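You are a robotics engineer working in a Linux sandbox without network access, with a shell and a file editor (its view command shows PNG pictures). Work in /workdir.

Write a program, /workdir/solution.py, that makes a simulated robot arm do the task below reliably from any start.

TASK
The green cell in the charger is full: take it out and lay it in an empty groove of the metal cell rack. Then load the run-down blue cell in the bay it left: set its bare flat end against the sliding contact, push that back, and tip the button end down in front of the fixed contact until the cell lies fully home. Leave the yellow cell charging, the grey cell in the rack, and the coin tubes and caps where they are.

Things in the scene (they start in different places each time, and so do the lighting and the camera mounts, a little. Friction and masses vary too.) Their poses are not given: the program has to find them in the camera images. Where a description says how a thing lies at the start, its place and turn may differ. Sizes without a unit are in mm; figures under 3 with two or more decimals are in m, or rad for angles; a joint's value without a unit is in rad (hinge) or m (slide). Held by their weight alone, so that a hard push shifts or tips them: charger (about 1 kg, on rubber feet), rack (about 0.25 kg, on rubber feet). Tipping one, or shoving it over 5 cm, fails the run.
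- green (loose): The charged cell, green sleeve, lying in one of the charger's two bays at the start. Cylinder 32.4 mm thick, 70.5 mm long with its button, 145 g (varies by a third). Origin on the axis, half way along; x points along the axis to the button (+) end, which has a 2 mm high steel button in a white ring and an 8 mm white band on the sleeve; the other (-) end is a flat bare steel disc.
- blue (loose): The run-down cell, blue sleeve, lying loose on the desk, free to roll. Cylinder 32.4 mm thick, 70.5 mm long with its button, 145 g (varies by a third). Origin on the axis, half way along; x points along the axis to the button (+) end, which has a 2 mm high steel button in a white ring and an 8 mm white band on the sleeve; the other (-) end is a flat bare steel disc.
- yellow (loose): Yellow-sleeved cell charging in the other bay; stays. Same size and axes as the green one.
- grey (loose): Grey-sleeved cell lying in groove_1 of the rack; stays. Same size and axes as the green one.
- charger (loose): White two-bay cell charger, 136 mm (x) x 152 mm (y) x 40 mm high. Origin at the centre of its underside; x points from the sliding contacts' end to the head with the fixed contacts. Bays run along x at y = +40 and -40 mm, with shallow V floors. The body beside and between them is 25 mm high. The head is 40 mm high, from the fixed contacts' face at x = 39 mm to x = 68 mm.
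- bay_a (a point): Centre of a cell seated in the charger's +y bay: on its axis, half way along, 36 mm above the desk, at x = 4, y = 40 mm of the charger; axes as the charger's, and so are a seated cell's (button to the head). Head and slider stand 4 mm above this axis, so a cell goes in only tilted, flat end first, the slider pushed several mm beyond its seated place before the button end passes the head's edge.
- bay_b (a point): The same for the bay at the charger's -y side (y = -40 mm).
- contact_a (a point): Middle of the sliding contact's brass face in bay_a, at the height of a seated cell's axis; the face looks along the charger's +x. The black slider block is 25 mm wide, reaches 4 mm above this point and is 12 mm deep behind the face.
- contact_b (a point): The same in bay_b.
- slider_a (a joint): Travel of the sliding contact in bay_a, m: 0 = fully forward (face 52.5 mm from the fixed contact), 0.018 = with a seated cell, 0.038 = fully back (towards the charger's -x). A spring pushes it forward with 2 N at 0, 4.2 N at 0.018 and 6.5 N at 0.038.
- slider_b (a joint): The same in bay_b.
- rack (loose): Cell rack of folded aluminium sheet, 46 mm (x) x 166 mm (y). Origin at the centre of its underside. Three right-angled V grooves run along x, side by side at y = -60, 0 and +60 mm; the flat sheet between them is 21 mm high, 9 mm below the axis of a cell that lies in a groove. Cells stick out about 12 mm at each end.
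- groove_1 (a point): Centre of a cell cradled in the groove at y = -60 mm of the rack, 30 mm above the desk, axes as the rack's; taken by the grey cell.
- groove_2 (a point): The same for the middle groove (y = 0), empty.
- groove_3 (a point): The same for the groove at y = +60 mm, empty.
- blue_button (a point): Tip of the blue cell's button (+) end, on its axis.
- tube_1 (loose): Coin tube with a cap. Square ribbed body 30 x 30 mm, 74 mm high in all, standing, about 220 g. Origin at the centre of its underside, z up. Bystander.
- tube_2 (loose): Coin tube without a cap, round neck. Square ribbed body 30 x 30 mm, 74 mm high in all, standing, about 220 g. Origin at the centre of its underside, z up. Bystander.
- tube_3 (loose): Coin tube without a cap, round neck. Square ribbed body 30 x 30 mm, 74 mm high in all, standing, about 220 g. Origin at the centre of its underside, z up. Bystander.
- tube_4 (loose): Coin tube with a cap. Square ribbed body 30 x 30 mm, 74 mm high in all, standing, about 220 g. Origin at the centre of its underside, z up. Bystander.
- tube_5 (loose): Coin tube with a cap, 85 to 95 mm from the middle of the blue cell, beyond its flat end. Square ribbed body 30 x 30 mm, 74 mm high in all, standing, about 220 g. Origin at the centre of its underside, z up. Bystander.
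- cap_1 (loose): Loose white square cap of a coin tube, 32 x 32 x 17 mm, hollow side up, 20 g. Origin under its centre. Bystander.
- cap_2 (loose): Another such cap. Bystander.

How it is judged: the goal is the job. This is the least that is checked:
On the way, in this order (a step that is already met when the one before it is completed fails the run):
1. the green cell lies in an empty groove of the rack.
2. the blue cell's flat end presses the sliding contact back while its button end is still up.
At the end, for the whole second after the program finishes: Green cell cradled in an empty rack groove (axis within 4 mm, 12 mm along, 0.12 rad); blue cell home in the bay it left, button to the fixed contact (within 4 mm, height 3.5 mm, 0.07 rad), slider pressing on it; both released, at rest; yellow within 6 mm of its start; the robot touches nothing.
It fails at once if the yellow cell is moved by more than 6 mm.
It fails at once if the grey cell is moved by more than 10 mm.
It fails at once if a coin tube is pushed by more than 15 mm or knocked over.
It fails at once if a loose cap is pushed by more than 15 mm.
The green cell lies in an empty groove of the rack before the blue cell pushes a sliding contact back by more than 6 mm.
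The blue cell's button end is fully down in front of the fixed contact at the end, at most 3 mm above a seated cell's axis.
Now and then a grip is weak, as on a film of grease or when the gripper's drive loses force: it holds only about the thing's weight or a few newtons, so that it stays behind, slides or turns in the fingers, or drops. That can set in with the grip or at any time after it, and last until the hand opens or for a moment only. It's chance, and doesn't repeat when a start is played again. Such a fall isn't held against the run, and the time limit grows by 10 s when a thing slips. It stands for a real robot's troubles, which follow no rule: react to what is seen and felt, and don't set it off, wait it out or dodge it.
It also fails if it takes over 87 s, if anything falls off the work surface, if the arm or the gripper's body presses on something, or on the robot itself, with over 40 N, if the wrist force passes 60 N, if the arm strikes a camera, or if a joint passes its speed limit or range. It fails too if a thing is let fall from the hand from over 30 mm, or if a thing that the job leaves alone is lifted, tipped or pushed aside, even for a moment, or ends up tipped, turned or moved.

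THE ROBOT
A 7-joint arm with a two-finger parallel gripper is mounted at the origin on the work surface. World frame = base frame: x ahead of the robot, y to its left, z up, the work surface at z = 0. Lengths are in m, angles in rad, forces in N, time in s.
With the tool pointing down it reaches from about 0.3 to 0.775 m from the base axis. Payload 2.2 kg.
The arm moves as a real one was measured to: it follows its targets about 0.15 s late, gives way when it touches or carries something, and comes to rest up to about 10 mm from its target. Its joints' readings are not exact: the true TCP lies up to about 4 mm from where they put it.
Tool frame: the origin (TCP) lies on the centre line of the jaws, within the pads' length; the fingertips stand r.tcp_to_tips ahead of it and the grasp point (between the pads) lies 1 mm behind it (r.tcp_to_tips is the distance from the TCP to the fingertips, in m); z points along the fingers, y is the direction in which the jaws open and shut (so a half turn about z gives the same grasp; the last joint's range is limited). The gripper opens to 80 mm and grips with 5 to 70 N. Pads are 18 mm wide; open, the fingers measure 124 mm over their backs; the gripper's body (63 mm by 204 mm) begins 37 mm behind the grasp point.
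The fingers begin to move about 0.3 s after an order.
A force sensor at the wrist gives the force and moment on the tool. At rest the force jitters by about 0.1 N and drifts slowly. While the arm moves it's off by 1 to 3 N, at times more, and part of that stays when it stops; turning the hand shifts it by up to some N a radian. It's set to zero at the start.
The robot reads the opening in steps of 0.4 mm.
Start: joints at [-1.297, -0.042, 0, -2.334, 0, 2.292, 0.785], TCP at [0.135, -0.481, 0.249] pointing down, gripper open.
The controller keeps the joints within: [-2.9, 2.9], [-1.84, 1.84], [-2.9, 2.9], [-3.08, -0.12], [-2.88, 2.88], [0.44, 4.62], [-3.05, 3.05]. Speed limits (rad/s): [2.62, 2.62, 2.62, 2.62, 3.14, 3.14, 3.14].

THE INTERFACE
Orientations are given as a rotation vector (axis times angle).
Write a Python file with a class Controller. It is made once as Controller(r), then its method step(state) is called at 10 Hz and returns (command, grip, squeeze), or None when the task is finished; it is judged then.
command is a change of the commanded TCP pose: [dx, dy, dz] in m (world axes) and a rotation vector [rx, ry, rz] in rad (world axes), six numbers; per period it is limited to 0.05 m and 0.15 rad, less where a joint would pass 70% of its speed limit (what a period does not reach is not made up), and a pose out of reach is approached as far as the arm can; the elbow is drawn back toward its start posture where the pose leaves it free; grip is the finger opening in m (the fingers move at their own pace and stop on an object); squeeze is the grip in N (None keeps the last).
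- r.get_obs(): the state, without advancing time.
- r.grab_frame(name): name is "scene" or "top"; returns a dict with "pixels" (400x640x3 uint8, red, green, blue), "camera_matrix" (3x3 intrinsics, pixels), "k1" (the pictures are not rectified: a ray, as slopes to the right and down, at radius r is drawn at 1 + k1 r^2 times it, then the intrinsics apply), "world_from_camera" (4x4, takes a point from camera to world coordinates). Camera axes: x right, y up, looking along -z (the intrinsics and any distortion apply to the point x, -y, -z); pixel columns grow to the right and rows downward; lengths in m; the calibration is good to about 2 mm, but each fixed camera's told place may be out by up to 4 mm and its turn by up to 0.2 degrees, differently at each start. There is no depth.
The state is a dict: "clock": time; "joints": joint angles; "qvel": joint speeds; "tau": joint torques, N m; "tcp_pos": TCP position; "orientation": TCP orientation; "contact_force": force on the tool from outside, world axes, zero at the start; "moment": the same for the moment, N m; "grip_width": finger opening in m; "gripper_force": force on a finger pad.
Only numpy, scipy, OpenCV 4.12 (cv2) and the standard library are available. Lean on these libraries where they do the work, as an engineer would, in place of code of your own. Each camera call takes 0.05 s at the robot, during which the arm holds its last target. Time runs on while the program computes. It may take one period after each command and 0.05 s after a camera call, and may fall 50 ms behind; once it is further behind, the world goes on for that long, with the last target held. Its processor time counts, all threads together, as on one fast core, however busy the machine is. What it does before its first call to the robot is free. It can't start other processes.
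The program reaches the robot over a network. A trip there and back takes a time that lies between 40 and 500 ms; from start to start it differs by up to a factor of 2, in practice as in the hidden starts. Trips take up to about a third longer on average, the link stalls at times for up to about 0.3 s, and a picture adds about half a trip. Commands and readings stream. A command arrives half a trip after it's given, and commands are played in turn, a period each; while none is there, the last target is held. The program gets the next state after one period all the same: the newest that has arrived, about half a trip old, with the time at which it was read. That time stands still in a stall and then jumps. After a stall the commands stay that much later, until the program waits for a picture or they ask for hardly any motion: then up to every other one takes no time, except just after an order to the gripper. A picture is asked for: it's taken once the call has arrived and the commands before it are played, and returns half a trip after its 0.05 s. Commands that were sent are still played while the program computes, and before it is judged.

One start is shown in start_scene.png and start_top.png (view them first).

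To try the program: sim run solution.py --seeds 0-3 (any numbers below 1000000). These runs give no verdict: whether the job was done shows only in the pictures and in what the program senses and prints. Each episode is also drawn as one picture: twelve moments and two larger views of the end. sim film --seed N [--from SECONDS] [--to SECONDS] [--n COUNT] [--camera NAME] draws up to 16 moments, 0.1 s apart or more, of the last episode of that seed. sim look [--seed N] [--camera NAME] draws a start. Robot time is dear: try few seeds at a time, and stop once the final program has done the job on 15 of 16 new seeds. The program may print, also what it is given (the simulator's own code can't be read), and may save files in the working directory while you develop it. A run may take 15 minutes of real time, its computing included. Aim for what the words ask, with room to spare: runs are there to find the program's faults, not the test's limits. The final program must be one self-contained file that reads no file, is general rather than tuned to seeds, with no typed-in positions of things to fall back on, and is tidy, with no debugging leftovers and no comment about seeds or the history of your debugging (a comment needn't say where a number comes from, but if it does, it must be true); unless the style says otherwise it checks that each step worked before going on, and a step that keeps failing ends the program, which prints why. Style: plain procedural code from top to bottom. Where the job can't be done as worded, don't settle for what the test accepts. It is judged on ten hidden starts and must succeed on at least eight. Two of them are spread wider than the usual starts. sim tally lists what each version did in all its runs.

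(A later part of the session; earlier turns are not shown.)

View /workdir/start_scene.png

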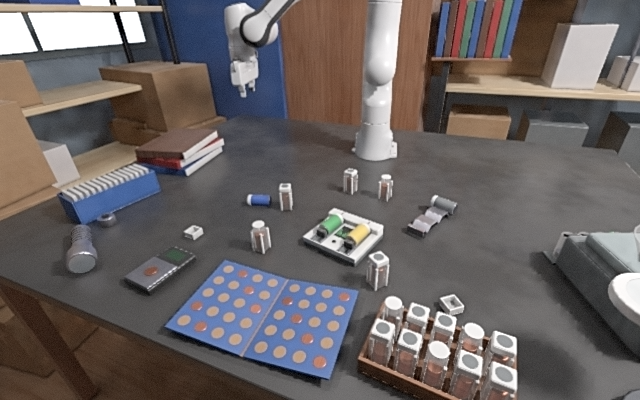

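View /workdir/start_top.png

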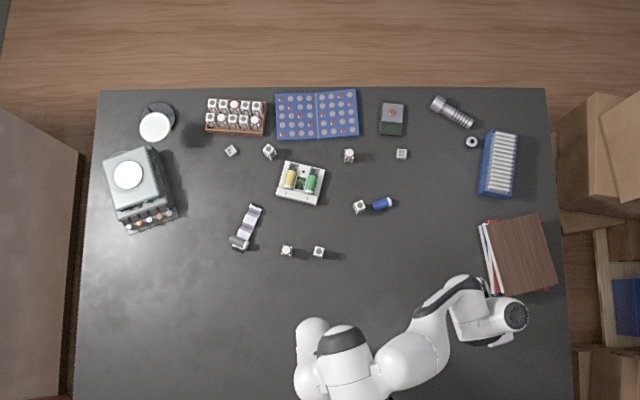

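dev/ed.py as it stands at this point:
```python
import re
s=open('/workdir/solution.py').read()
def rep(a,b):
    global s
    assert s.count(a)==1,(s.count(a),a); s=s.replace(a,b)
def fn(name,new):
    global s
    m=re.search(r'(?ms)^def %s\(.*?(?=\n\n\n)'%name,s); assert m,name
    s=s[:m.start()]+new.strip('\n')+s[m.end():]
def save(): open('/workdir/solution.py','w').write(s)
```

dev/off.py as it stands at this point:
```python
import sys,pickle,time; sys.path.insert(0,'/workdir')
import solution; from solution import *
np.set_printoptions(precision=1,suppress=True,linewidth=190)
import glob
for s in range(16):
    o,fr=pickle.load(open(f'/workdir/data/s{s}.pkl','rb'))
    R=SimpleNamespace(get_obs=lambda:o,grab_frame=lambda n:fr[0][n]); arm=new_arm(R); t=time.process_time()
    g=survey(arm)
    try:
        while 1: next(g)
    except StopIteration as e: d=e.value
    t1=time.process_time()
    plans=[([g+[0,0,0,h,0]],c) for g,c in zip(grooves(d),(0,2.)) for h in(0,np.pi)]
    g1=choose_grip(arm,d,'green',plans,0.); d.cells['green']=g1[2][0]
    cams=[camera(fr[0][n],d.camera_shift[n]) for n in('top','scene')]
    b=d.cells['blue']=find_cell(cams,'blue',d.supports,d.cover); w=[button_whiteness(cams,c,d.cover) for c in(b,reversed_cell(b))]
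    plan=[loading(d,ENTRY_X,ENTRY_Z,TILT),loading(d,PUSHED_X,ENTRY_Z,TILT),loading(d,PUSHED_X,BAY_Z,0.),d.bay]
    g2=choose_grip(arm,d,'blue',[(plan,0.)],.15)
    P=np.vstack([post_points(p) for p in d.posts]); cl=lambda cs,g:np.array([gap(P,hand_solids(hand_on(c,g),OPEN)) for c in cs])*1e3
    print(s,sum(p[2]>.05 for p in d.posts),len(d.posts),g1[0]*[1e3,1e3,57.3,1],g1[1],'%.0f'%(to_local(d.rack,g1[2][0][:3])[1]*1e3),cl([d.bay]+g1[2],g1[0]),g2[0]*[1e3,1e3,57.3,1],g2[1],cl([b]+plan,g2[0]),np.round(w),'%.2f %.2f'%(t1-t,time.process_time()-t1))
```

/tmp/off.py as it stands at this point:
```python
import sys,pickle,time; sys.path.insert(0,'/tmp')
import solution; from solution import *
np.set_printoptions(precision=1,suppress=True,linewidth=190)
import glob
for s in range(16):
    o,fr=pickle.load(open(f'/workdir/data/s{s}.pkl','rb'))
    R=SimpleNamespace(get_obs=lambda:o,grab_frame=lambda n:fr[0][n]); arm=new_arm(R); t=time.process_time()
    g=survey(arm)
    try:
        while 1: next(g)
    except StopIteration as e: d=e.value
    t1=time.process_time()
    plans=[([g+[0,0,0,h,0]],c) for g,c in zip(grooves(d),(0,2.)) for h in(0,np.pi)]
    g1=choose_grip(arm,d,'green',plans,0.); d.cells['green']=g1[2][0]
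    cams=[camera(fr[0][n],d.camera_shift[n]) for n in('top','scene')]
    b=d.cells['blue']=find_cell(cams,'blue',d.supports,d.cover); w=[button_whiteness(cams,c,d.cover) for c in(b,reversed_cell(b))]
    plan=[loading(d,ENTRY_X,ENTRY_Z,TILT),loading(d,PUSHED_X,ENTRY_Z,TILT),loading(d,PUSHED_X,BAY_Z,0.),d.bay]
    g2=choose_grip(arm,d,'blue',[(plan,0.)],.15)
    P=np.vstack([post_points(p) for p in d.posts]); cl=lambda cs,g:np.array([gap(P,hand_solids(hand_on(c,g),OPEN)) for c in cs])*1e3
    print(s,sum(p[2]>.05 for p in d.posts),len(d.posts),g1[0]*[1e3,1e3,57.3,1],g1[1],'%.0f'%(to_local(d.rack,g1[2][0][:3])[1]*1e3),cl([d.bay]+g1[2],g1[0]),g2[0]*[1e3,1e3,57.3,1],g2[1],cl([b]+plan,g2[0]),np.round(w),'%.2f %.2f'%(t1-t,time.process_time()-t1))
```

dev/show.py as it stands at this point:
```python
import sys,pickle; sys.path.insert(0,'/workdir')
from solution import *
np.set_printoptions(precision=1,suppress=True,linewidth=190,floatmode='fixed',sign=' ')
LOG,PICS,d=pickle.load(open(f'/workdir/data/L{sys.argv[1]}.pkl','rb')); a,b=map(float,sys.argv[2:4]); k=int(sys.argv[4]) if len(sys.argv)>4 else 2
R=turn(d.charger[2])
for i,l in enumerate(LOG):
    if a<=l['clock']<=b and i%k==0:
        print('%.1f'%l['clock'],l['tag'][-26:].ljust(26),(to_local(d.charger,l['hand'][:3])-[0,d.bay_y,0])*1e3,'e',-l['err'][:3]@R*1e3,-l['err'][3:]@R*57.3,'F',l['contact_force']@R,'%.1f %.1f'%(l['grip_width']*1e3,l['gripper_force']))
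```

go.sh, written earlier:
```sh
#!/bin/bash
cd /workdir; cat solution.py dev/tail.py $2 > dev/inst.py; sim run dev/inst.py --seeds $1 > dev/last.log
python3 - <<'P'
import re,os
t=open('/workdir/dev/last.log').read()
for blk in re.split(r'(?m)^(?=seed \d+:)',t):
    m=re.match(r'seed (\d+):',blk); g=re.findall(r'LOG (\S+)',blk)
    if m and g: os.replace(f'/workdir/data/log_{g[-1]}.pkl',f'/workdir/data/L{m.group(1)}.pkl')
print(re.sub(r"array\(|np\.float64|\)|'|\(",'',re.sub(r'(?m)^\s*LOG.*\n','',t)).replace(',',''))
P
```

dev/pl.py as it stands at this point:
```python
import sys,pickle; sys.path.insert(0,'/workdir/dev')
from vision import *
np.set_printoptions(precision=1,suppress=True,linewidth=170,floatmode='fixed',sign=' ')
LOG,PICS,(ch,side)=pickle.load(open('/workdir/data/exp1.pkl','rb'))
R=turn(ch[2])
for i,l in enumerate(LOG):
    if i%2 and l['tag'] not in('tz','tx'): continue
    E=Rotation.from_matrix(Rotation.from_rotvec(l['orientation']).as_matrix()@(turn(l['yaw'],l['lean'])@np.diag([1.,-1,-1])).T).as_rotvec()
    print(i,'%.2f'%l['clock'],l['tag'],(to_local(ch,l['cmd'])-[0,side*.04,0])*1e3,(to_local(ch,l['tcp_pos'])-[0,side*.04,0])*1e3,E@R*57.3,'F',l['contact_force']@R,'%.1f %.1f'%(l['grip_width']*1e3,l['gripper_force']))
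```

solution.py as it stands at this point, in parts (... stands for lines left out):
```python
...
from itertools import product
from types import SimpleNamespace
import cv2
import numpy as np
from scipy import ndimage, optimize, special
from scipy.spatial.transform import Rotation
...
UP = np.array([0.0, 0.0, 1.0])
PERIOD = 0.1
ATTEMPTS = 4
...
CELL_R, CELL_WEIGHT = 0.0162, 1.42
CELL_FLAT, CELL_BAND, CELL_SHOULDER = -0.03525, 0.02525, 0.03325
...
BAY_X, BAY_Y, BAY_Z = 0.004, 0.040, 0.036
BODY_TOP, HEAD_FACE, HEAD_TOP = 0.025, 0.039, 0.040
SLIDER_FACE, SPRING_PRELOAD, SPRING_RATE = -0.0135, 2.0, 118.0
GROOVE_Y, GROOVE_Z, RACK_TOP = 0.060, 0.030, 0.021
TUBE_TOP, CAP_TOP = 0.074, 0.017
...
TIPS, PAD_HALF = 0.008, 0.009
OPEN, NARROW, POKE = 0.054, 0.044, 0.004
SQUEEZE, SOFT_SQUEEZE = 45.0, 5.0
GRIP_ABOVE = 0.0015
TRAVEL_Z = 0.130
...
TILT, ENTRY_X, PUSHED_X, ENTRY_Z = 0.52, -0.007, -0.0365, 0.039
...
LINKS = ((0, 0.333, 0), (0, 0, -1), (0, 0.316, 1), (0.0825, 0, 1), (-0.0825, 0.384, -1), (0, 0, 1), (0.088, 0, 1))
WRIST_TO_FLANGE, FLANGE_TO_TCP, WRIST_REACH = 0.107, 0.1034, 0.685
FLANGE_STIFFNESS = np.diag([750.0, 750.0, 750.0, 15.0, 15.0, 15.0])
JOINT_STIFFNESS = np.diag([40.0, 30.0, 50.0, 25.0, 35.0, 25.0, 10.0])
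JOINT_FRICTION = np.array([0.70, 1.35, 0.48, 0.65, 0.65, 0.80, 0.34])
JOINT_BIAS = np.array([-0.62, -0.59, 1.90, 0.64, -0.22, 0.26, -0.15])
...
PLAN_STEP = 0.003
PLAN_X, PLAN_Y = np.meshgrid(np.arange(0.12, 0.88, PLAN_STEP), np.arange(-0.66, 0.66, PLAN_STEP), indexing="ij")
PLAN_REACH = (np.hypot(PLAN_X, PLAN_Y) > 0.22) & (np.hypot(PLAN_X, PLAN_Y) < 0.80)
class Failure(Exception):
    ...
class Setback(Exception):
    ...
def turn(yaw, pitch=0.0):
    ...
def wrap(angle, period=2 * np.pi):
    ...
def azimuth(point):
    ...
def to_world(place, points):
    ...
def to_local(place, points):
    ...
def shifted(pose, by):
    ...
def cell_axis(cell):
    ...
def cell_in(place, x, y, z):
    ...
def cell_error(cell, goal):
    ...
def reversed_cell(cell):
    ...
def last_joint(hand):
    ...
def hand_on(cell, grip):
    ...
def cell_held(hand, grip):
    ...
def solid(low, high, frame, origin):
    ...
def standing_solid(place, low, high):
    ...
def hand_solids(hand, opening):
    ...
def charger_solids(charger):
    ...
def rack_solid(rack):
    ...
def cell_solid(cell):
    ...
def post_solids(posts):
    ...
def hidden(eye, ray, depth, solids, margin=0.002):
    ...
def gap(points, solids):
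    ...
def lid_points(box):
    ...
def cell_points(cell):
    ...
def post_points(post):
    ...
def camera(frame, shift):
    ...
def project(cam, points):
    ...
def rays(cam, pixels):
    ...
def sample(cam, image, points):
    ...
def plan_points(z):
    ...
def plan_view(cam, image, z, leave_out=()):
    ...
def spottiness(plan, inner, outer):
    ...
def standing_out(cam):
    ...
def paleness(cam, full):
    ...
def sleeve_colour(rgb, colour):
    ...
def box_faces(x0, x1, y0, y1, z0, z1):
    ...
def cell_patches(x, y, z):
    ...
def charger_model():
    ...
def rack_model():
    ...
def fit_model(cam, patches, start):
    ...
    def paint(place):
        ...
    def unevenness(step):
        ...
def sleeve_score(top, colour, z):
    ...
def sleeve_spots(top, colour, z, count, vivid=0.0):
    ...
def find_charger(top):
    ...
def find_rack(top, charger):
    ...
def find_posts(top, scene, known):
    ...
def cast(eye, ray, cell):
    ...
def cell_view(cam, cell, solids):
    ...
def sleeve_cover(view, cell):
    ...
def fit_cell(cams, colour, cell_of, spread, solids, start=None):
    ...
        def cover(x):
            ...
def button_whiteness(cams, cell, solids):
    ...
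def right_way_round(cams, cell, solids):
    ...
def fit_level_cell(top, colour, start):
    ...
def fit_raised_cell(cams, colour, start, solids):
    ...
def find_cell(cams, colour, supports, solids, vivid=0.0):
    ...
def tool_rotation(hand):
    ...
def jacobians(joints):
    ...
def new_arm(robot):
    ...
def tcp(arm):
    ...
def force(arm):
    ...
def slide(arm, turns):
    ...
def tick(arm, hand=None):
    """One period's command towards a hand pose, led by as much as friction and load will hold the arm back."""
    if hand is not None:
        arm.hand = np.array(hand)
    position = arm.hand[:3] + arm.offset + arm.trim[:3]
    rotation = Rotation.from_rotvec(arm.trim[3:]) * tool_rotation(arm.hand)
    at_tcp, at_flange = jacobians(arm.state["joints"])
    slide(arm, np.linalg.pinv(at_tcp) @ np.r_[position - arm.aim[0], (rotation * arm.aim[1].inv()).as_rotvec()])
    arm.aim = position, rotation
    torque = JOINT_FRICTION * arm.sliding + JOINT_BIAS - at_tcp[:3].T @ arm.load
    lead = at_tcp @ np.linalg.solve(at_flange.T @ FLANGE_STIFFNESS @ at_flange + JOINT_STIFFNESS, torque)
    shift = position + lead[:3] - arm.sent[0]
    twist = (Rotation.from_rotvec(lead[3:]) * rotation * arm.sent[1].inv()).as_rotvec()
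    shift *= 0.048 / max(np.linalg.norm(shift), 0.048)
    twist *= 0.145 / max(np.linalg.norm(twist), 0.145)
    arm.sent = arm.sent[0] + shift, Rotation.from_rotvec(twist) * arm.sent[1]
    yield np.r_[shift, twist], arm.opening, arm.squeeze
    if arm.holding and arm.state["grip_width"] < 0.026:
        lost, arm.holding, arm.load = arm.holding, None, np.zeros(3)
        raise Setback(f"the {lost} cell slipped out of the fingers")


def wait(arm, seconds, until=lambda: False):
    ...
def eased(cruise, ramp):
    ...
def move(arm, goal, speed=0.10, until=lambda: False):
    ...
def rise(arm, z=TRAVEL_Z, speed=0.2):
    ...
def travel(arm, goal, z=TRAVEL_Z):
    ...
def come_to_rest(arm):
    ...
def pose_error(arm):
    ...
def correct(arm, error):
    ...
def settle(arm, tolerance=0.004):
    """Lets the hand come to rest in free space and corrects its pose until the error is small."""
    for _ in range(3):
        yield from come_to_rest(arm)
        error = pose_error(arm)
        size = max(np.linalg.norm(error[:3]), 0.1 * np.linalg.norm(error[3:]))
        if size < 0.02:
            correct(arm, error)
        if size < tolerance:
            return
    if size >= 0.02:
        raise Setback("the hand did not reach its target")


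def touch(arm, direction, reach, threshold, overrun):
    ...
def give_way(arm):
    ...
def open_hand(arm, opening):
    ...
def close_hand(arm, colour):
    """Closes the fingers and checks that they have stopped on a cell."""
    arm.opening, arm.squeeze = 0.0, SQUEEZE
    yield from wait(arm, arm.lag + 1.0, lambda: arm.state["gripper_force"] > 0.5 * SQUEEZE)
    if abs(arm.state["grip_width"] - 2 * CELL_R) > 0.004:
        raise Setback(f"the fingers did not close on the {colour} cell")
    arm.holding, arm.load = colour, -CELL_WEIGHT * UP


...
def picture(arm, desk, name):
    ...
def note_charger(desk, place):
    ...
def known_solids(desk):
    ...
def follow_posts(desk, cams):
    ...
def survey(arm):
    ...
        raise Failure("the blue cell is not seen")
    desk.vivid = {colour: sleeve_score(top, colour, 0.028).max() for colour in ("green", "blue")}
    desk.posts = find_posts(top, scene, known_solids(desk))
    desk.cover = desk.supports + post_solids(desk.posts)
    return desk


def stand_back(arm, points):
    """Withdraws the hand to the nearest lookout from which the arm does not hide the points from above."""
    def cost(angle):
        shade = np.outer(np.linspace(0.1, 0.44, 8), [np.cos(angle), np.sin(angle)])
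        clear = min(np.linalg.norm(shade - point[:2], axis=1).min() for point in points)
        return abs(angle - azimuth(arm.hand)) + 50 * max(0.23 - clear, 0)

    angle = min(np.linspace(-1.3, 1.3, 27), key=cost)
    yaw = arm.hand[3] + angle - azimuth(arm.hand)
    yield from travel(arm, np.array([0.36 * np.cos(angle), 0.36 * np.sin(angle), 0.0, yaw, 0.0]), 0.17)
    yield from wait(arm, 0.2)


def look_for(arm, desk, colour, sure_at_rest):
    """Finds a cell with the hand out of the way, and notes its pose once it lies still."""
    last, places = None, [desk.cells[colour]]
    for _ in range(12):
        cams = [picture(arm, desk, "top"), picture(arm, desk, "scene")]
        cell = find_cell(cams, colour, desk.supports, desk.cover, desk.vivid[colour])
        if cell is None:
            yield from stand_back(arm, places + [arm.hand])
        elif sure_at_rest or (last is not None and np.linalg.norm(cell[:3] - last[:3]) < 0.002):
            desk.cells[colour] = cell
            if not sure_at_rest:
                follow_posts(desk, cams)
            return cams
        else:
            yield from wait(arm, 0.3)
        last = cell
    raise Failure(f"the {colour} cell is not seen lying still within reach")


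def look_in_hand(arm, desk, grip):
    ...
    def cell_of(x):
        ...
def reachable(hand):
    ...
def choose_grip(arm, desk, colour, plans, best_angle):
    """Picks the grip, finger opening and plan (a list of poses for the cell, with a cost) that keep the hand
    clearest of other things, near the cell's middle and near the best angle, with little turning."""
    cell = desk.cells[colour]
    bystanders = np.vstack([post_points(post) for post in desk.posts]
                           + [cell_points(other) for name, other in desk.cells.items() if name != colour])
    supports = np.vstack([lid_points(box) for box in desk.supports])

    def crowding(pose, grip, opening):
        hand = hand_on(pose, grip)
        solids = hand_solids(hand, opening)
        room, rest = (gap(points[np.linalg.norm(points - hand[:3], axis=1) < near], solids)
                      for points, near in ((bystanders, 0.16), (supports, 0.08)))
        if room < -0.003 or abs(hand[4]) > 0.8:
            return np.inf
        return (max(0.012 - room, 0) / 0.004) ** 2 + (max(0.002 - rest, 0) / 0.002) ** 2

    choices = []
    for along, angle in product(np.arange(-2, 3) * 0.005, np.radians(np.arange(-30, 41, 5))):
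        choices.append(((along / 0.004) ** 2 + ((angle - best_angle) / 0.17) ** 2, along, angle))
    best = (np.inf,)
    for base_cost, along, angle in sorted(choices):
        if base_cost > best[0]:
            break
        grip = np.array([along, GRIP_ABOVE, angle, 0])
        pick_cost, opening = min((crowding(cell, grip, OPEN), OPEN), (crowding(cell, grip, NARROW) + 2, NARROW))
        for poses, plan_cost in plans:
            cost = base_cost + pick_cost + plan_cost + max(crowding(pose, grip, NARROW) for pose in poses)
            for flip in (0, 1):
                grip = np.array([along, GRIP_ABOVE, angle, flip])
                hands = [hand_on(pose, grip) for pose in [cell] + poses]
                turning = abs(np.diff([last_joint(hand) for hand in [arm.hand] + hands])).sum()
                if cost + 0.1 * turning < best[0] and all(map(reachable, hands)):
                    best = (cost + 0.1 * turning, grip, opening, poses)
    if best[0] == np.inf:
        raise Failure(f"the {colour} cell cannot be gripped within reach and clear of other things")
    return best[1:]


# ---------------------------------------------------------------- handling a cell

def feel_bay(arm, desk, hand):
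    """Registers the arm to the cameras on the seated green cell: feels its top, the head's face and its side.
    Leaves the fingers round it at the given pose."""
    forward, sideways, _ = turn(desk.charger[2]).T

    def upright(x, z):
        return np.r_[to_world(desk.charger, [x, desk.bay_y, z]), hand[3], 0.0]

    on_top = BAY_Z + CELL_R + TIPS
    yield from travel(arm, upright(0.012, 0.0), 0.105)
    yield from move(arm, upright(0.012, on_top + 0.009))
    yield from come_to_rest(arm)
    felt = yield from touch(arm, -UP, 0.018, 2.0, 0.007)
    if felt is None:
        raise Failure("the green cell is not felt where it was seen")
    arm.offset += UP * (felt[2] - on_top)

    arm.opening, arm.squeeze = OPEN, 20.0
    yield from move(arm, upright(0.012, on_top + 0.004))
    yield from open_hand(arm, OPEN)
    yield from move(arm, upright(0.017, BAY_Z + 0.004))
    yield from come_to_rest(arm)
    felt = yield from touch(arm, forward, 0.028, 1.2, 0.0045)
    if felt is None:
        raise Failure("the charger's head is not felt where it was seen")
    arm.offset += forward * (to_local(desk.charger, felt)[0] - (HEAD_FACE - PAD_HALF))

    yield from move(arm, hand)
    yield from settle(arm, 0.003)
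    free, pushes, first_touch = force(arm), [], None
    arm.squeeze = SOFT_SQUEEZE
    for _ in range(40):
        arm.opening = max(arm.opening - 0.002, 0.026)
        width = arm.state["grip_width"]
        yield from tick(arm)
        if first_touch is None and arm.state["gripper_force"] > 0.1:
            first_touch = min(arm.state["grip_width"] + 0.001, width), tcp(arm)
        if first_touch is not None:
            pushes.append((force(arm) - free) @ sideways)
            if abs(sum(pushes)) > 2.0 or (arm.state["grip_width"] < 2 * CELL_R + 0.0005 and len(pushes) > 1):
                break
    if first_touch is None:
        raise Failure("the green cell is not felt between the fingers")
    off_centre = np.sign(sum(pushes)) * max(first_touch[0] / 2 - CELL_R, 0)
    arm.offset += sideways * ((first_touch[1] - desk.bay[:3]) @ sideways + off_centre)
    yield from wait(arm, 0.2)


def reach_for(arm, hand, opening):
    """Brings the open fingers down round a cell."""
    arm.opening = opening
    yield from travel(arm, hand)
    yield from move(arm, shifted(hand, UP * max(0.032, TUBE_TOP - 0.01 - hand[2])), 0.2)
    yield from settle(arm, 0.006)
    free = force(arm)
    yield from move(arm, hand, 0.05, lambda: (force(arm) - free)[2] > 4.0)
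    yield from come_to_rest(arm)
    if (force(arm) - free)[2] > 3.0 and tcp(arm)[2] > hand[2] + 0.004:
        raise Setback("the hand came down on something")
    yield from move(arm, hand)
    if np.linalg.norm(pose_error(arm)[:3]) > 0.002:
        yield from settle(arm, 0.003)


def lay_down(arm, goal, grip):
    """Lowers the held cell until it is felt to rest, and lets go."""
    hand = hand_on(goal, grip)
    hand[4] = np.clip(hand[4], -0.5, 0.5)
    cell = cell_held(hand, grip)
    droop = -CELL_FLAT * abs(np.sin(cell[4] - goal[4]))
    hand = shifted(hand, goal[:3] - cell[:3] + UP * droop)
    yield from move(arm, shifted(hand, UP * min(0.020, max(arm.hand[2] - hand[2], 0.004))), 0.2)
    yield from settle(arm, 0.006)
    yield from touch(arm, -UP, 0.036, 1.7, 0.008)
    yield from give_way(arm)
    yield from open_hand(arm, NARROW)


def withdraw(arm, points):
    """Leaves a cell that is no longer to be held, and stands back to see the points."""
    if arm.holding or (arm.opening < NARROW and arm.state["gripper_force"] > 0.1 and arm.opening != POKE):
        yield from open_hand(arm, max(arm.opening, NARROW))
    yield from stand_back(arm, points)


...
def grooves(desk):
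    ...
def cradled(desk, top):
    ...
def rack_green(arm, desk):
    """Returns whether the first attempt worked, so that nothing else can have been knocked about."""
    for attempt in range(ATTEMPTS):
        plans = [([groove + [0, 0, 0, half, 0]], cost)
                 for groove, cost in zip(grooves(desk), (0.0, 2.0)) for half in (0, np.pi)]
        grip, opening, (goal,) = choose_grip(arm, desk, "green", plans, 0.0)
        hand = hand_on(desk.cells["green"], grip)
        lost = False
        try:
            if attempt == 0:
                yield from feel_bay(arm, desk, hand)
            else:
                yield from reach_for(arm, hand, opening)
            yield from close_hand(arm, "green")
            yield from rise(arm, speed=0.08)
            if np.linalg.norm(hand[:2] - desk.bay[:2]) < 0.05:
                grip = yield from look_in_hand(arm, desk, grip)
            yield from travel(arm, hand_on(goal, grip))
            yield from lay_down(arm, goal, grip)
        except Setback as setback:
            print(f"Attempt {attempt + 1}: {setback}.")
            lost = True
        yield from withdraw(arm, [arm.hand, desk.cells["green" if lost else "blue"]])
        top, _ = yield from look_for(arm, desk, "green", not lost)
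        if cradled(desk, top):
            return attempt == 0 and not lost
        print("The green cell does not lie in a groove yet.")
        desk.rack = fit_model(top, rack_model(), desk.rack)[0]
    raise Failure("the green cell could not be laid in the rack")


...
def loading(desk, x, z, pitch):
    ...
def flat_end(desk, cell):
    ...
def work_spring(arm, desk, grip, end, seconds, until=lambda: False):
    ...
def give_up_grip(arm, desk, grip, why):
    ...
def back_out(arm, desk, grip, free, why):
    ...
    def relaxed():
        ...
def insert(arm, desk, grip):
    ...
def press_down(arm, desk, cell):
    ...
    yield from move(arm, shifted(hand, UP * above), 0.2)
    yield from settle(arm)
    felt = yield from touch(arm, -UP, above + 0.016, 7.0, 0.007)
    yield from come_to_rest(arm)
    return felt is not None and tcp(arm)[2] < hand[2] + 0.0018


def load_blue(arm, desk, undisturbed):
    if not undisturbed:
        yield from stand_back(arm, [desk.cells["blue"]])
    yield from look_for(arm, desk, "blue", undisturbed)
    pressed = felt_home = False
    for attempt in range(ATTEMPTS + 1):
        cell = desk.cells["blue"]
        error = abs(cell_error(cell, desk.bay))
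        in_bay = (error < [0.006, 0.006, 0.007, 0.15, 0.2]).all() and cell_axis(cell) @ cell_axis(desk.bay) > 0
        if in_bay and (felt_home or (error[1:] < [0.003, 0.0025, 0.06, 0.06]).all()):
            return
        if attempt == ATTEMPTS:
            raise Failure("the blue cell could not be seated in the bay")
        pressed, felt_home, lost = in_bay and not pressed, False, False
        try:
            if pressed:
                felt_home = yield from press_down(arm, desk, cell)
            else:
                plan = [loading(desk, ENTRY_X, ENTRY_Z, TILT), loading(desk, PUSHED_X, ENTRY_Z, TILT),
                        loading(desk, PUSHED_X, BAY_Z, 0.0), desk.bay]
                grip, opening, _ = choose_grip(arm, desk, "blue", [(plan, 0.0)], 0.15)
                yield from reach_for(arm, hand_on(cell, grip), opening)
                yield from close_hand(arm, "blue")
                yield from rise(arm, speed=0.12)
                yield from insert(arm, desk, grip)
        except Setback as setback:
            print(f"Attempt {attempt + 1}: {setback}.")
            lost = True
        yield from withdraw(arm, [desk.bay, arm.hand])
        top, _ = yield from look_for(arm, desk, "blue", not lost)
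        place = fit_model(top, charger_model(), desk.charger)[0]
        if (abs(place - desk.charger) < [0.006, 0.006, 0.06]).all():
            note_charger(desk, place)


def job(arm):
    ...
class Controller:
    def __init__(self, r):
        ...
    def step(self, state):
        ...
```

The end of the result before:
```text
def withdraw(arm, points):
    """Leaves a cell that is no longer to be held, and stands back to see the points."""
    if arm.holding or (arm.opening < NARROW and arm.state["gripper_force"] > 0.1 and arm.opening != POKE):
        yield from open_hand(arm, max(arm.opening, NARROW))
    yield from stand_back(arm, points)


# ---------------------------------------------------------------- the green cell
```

```bash
cd /workdir; python3 - <<'E'
import sys,re; sys.path.insert(0,'/workdir/dev')
import ed; from ed import *
ed.s=re.sub(r'(?ms)^def withdraw\(.*?\n\n\n','',ed.s).replace('withdraw(arm','stand_back(arm')
rep("max(0.032, TUBE_TOP - 0.01 - hand[2])), 0.2)","0.032), 0.2)")
rep('''        raise Setback("the hand did not reach its target")''','''        raise (Failure if arm.holding else Setback)("the hand did not reach its target")''')
rep('''        lost, arm.holding, arm.load = arm.holding, None, np.zeros(3)
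''','''        lost, arm.holding, arm.opening, arm.load = arm.holding, None, NARROW, np.zeros(3)
''')
rep('''> 0.004:
        raise Setback(f"the fingers did''','''> 0.004:
        yield from open_hand(arm, OPEN)
        raise Setback(f"the fingers did''')
rep('''    """Withdraws the hand''','''    """Takes the hand''')
# a failed registration cannot be made up for by a plain second grip
rep("            if attempt == 0:\n                yield from feel_bay","            if not registered:\n                yield from feel_bay")
rep("feel_bay(arm, desk, hand)\n            else","feel_bay(arm, desk, hand)\n                registered = True\n            else")
rep('''knocked about."""
''','''knocked about."""
    registered = False
''')
save()
E
OMP_NUM_THREADS=1 python3 dev/off.py | cut -c1-130
(cat dev/inj.py; echo "CASES={586:('green','travel/move',3,6,.036),553:('blue','insert/travel/move',8,6,.036),596:('blue','insert/work_spring',17,3,.0326)}") > dev/inj1.py; dev/go.sh 0,7,12 dev/inj1.py
```

```text
0 7 12 [0.  1.5 0.  1. ] 0.054 60 [ 84.6 224.3] [ 0.   1.5 10.   0. ] 0.054 [39.9 90.  62.3 86.7 91.9] [206.  98.] 1.32 0.17
1 7 13 [0.  1.5 0.  1. ] 0.054 60 [12.1 69.3] [ 0.   1.5 15.   1. ] 0.054 [54.5 24.2 13.3 18.7 23. ] [220.  93.] 1.26 0.18
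2 8 13 [0.  1.5 0.  1. ] 0.054 60 [64.4 78.8] [ 0.   1.5 10.   1. ] 0.054 [46.8 67.4 84.5 61.8 56.6] [213.  76.] 1.21 0.18
3 7 13 [0.  1.5 0.  1. ] 0.054 60 [ 46.  110.2] [ 0.   1.5 10.   0. ] 0.054 [37.6 51.4 36.1 47.4 49.4] [237.  59.] 1.20 0.17
4 7 13 [0.  1.5 0.  1. ] 0.054 60 [ 96.2 148.3] [ 0.   1.5 10.   1. ] 0.054 [39.  96.8 98.5 96.3 96.3] [243.  80.] 1.24 0.16
5 7 11 [0.  1.5 0.  1. ] 0.054 60 [ 70.  143.1] [ 0.   1.5 10.   1. ] 0.054 [38.2 76.3 48.5 72.1 76.6] [202.  63.] 1.15 0.17
6 7 13 [0.  1.5 0.  1. ] 0.054 0 [15.  52.2] [ 0.   1.5 15.   0. ] 0.054 [47.7 28.  12.7 22.2 27.1] [195.  69.] 1.12 0.27
7 7 13 [0.  1.5 0.  1. ] 0.054 60 [ 84.3 105.7] [ 0.   1.5 10.   1. ] 0.054 [38.7 89.4 69.2 85.9 90. ] [229.  76.] 1.23 0.17
8 7 14 [0.  1.5 0.  1. ] 0.054 60 [89.9 99.4] [ 0.   1.5 10.   1. ] 0.054 [ 33.5  90.9 119.2  86.9  81.7] [173.  65.] 1.15 0.18
9 7 13 [0.  1.5 0.  1. ] 0.054 60 [ 81.1 105.5] [ 0.   1.5 10.   1. ] 0.054 [44.8 86.7 58.9 83.2 88.4] [201.  74.] 1.17 0.15
10 7 13 [ 0.   1.5 15.   1. ] 0.054 60 [ 6.3 81.5] [ 0.   1.5 20.   1. ] 0.054 [48.  15.9 15.9  6.7  8.5] [197.  77.] 1.17 0.34
11 7 12 [0.  1.5 0.  1. ] 0.054 60 [113.2  52.6] [ 0.   1.5 10.   1. ] 0.054 [ 24.4 114.6 111.9 113.6 114.3] [213.  82.] 1.17 0.16
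12 7 13 [0.  1.5 0.  1. ] 0.054 60 [ 17.2 130.9] [ 0.   1.5 10.   0. ] 0.054 [38.5 25.6  9.9 19.7 24.2] [231.  53.] 1.14 0.16
13 7 13 [0.  1.5 0.  1. ] 0.054 60 [79.4 89.4] [ 0.   1.5 10.   1. ] 0.054 [42.4 85.  61.7 81.3 85.9] [206. 112.] 1.12 0.17
14 7 12 [0.  1.5 0.  1. ] 0.054 60 [117.2  85.6] [ 0.   1.5 10.   1. ] 0.054 [ 47.6 120.3  92.9 117.1 111.9] [204.  92.] 1.19 0.16
15 7 13 [0.  1.5 0.  1. ] 0.054 0 [48.9 16. ] [ 0.   1.5 10.   1. ] 0.054 [47.1 56.1 70.1 48.1 46.1] [210. 115.] 1.16 0.26
seed 0: ran 20.54 s 0.94 s of it while the program computed
  peaks forces smoothed over 0.04 s; joint_speed as a share of its limit: {wrist_N: 12.38 joint_speed: 0.44}
  printed:
      0.0 survey lag 0.49 chg [ 585.7  -63.7 -202.4] rack [399.6 435.2 286.9] blue [ 527.4 -275.3   16.2   36.     0. ] tubes 7 12
      0.0 choose_grip [0.  1.5 0.  1. ] 0.054
     11.8 feel_bay offset [-2.6 -1.4  1.8]
     14.2   inhand green [-7.9  0.5  7.1  0. ] 0.89
     14.7 INJECT travel/move
    Attempt 1: the green cell slipped out of the fingers.
     18.3 look_for green [390.9  79.9 -13.8  23.2  -0. ]
     18.3 cradled False [390.7  76.    0.   23.1   0. ] 0.98
    The green cell does not lie in a groove yet.
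    Stopped: the green cell cannot be gripped within reach and clear of other things.
seed 7: ran 82.06 s 2.29 s of it while the program computed
  peaks forces smoothed over 0.04 s; joint_speed as a share of its limit: {wrist_N: 13.02 joint_speed: 0.36}
  printed:
      0.0 survey lag 0.49 chg [553.3 -39.6 167.5] rack [416.3 266.1  44.3] blue [ 574.9 -281.9   16.2  160.9   -0. ] tubes 7 13
      0.0 choose_grip [0.  1.5 0.  1. ] 0.054
     12.6 feel_bay offset [-1.3 -0.2  1.5]
    Attempt 1: the green cell slipped out of the fingers.
     18.1 look_for green [ -83.9 -289.1    6.3  -56.3    0.3]
     18.1 cradled False [ -82.7 -290.1    0.   -56.9    0. ] 0.95
    The green cell does not lie in a groove yet.
     18.1 choose_grip [0.  1.5 0.  1. ] 0.054
    Attempt 2: the green cell slipped out of the fingers.
     27.7 look_for green [ -82.3 -289.3    6.3  -56.1    0.5]
     27.7 cradled False [ -81.1 -290.4    0.   -56.5    0. ] 0.95
    The green cell does not lie in a groove yet.
     27.7 choose_grip [0.  1.5 0.  1. ] 0.054
     35.6   inhand green [-5.1  0.2  2.2 -0.1] 0.97
     35.6   inhand green [  7.6  -5.  -46.3  -0. ] 0.96
     43.3 look_for green [ 0.   0.6  2.4 -3.   0.4]
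     43.3 cradled True [-1.3 -0.6  0.  -0.5  0. ] 0.99
    The green cell lies in the rack.
     45.3 look_for blue [-77.5 272.  -19.8  -6.5  -0. ]
     45.3 choose_grip [ 0.   1.5 10.   1. ] 0.054
     55.6 INJECT insert/travel/move
     56.8   inhand blue [-52.3  -0.9   4.2   0.1] 0.00
    Attempt 1: the blue cell slipped out of the fingers.
     60.0 look_for blue [  0.   -8.5  13.4  14.4 -22.4]
     60.0 charger moved [ 0.5 -0.1 -0.1] blue [  0.6  -8.4  13.4  14.5 -22.4]
     60.0 choose_grip [ 0.   1.5 10.   1. ] 0.054
     68.2   inhand blue [-4.6  0.7 -1.2  0.6] 0.98
     68.2   inhand blue [  3.1  -6.8 -51.5   0.2] 0.97
     74.0   ws along -1.0 e [ 0.1 -0.4  1.2]
     80.0 look_for blue [-0.6 -1.   1.3  0.6 -1.7]
     80.0 charger moved [ 0.2 -0.2 -0.3] blue [-0.1 -1.1  1.3  0.9 -1.7]
    The blue cell is home.
seed 12: ran 58.28 s 0.96 s of it while the program computed
  peaks forces smoothed over 0.04 s; joint_speed as a share of its limit: {wrist_N: 13.11 joint_speed: 0.51}
  printed:
      0.0 survey lag 0.47 chg [596.2  58.  164.5] rack [ 383.9 -305.4  273.2] blue [471.9 456.6  16.2  36.4   0. ] tubes 7 13
      0.0 choose_grip [0.  1.5 0.  1. ] 0.054
     13.1 feel_bay offset [3.7 5.8 1.9]
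     15.6   inhand green [-3.1 -0.9  1.6 -0.5] 0.99
     15.6   inhand green [ 11.6  -3.4 -53.6  -0. ] 0.98
     23.5 look_for green [-4.  -0.3  2.5 -0.9  3.7]
     23.5 cradled True [-1.7  0.2  0.  -1.1  0. ] 0.99
    The green cell lies in the rack.
     23.5 look_for blue [ 222.2 -310.8  -19.8   52.6    0. ]
     23.5 choose_grip [ 0.   1.5 10.   0. ] 0.054
     36.1   inhand blue [-7.3 -1.1  1.3  0.4] 0.99
     36.1   inhand blue [ 11.4  -6.1 -53.4  -0.1] 0.98
     42.1   ws along -4.7 e [-0.8  1.2  2.4]
     43.0 INJECT insert/work_spring/work_spring
     48.2 look_for blue [-1.  -1.4  2.4  1.5 -4.6]
     48.2 charger moved [-0.5 -0.1  0.5] blue [-1.8 -1.6  2.4  1.  -4.6]
     53.8 press_down True
     56.3 look_for blue [-1.2 -1.4  1.8  1.9 -2.2]
     56.3 charger moved [ 0.2 -0.  -0.1] blue [-1.  -1.4  1.8  2.  -2.2]
    The blue cell is home.
seed 0 drawn picture: /workdir/pics/film_37_0.png
seed 7 drawn picture: /workdir/pics/film_37_7.png
seed 12 drawn picture: /workdir/pics/film_37_12.png
3 run
```

```bash
cd /workdir; python3 dev/show.py 7 12.4 14.5 2; python3 dev/show.py 7 22 24.5 2; cp data/L0.pkl data/L0_drop.pkl; python3 - <<'E'
import sys,re; sys.path.insert(0,'/workdir/dev')
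import ed; from ed import *
rep("if room < -0.003 or abs(hand[4]) > 0.8:","if room < -0.003 or rest < -0.005 or abs(hand[4]) > 0.8:")
rep("product(np.arange(-2, 3) * 0.005, np.radians(np.arange(-30, 41, 5)))","product(np.arange(-5, 6) * 0.005, np.radians(np.arange(-45, 46, 5)))")
rep('''        for poses, plan_cost in plans:
            cost =''','''        for poses, plan_cost in plans:
            if base_cost + pick_cost + plan_cost >= best[0]:
                continue
            cost =''')
rep('''    hand[4] = np.clip(hand[4], -0.5, 0.5)
''','''    most_lean = max(0.5, abs(arm.hand[4]))
    hand[4] = np.clip(hand[4], -most_lean, most_lean)
''')
rep('''def load_blue(arm, desk, undisturbed):
''','''def carry_blue(arm, desk, free_place):
    """Grips the blue cell and loads it; if it can only be gripped awkwardly, lays it in a free place instead."""
    way_in = [loading(desk, ENTRY_X, ENTRY_Z, TILT), loading(desk, PUSHED_X, ENTRY_Z, TILT),
              loading(desk, PUSHED_X, BAY_Z, 0.0), desk.bay]
    plans = [(way_in, 0.0), ([free_place], 40.0), ([free_place + [0, 0, 0, np.pi, 0]], 40.0)]
    grip, opening, poses = choose_grip(arm, desk, "blue", plans, 0.15)
    yield from reach_for(arm, hand_on(desk.cells["blue"], grip), opening)
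    yield from close_hand(arm, "blue")
    yield from rise(arm, speed=0.12)
    if poses is way_in:
        yield from insert(arm, desk, grip)
    else:
        yield from travel(arm, hand_on(poses[0], grip))
        yield from lay_down(arm, poses[0], grip)
        raise Setback("the blue cell had to be moved clear first")


def load_blue(arm, desk, undisturbed):
    free_place = desk.cells["blue"]
''')
rep('''                plan = [loading(desk, ENTRY_X, ENTRY_Z, TILT), loading(desk, PUSHED_X, ENTRY_Z, TILT),
                        loading(desk, PUSHED_X, BAY_Z, 0.0), desk.bay]
                grip, opening, _ = choose_grip(arm, desk, "blue", [(plan, 0.0)], 0.15)
                yield from reach_for(arm, hand_on(cell, grip), opening)
                yield from close_hand(arm, "blue")
                yield from rise(arm, speed=0.12)
                yield from insert(arm, desk, grip)
''','''                yield from carry_blue(arm, desk, free_place)
''')
save()
E
cat > dev/pl2.py <<'E'
import sys,pickle,time; sys.path.insert(0,'/workdir')
from solution import *
np.set_printoptions(precision=1,suppress=True,linewidth=220)
LOG,PICS,d=pickle.load(open('/workdir/data/L0_drop.pkl','rb')); arm=SimpleNamespace(hand=LOG[-1]['hand'])
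c=d.cells['green']; print(c*1e3,[ (to_local([c[0],c[1],c[3]],[x,y,h])*1e3) for x,y,h in d.posts if np.hypot(x-c[0],y-c[1])<.13])
plans=[([g+[0,0,0,h,0]],k) for g,k in zip(grooves(d),(0,2.)) for h in(0,np.pi)]
def go():
    t=time.process_time()
    try: r=choose_grip(arm,d,'green',plans,0.); r=(r[0]*[1e3,1e3,57.3,1],r[1])
    except Failure as e: r='none'
    return r,'%.2f'%(time.process_time()-t)
print(go())
tube=min((p for p in d.posts if p[2]>.05),key=lambda p:np.hypot(p[0]-.5,p[1]+.0))
for s in(0,.01,.02,.03):
    d.cells['green']=np.array([tube[0]+s,tube[1]+.036,CELL_R,0,0]); print(s,go())
E
python3 dev/pl2.py
```

```text
12.5 feel_bay/wait              [ 5.0 -0.0 37.5] e [-0.5  0.7  0.2] [-0.1  0.0  0.4] F [ 1.3 -2.0  0.1] 32.1 5.0
12.7 close_hand/wait            [ 5.0 -0.0 37.5] e [-0.5  0.8  0.2] [-0.1 -0.0  0.4] F [ 1.2 -2.1 -0.2] 32.1 4.9
12.9 close_hand/wait            [ 5.0 -0.0 37.5] e [-0.5  0.7  0.1] [-0.1 -0.0  0.3] F [ 0.7 -2.0 -0.1] 32.1 4.9
13.1 close_hand/wait            [ 5.0 -0.0 37.5] e [-0.5  0.7  0.2] [-0.1 -0.0  0.3] F [ 1.1 -1.9  0.1] 32.1 4.9
13.3 close_hand/wait            [ 5.0 -0.0 37.5] e [-0.5  0.7  0.2] [-0.1 -0.0  0.3] F [ 0.8 -2.0 -0.0] 32.1 4.9
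13.5 close_hand/wait            [ 5.0 -0.0 37.5] e [-0.5  0.7  0.2] [-0.1 -0.0  0.3] F [ 0.8 -2.2  0.1] 32.1 4.9
13.7 close_hand/wait            [ 5.0 -0.0 37.5] e [-0.5  0.7  0.2] [-0.1 -0.0  0.3] F [ 0.9 -1.9  0.2] 32.1 4.9
13.9 close_hand/wait            [ 5.0 -0.0 37.5] e [-0.5  0.7  0.2] [-0.1 -0.0  0.3] F [ 0.7 -1.9  0.1] 32.1 4.9
14.1 rise/move                  [ 5.0 -0.0 39.0] e [-0.5  0.7 -1.4] [-0.1 -0.0  0.2] F [ 0.9 -1.8  0.1] 32.1 4.9
14.3 rise/move                  [ 5.0 -0.0 46.8] e [-0.5  0.7 -9.1] [-0.1 -0.0  0.2] F [ 1.0 -2.2 -0.0] 32.1 4.9
14.5 rise/move                  [ 5.0 -0.0 60.6] e [ -0.7   0.7 -22.8] [-0.1  0.0  0.2] F [ 1.1 -1.4 -1.1] 32.1 4.9
22.1 reach_for/move             [ 4.9 -0.3 39.3] e [  1.5   0.5  18.4] [-0.1 -0.2  0.1] F [ 0.2  0.4  0.0] 54.1 0.0
22.3 each_for/come_to_rest/wait [ 4.9 -0.3 37.8] e [ 1.2  0.6  9.5] [-0.0 -0.2  0.1] F [ 0.6  0.3  0.1] 54.1 0.0
22.5 each_for/come_to_rest/wait [ 4.9 -0.3 37.8] e [ 0.8  0.5  2.2] [ 0.0 -0.1  0.2] F [ 0.8 -0.2  0.2] 54.1 0.0
22.7 each_for/come_to_rest/wait [ 4.9 -0.3 37.8] e [ 0.0  0.4  0.2] [ 0.0 -0.1  0.2] F [ 0.9 -0.1 -0.2] 54.1 0.0
22.9 reach_for/move             [ 4.9 -0.3 37.8] e [-0.5  0.3  0.5] [ 0.1 -0.0  0.2] F [ 0.7 -0.2 -0.2] 54.1 0.0
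23.1 close_hand/wait            [ 4.9 -0.3 37.8] e [-0.5  0.3  0.5] [ 0.1 -0.0  0.2] F [ 0.9 -0.2 -0.1] 54.1 0.0
23.3 close_hand/wait            [ 4.9 -0.3 37.8] e [-0.5  0.4  0.5] [ 0.1  0.0  0.2] F [ 1.0 -0.1 -0.3] 54.1 0.0
23.5 close_hand/wait            [ 4.9 -0.3 37.8] e [-0.5  0.5  0.5] [ 0.2  0.0  0.2] F [ 0.9 -0.3 -0.4] 52.5 0.0
23.7 close_hand/wait            [ 4.9 -0.3 37.8] e [-0.5  0.5  0.5] [ 0.2  0.0  0.2] F [ 0.9  0.0 -0.2] 33.3 0.0
23.9 rise/move                  [ 4.9 -0.3 42.4] e [-0.5  0.7 -4.1] [ 0.2  0.0  0.2] F [ 2.5  0.4  1.6] 31.8 45.0
24.1 rise/move                  [ 4.9 -0.3 53.1] e [ -0.6   0.7 -14.9] [ 0.3  0.0  0.2] F [ 0.5 -0.1 -0.6] 32.1 14.1
24.3 rise/move                  [ 4.9 -0.3 68.5] e [ -1.6   0.6 -27.1] [ 0.3  0.2  0.2] F [ 0.9  0.6 -1.3] 32.1 14.1
[ 647.2  102.    16.2 2270.7   -0. ] [array([ 11.3, -37.9,  74. ])]
((array([-10. ,   1.5, -35. ,   0. ]), 0.054), '0.13')
0 ((array([10. ,  1.5, 45. ,  0. ]), 0.054), '0.14')
0.01 ((array([10. ,  1.5, 40. ,  0. ]), 0.054), '0.11')
0.02 ((array([10. ,  1.5, 30. ,  1. ]), 0.054), '0.12')
0.03 ((array([ 5. ,  1.5, 25. ,  0. ]), 0.054), '0.08')
```

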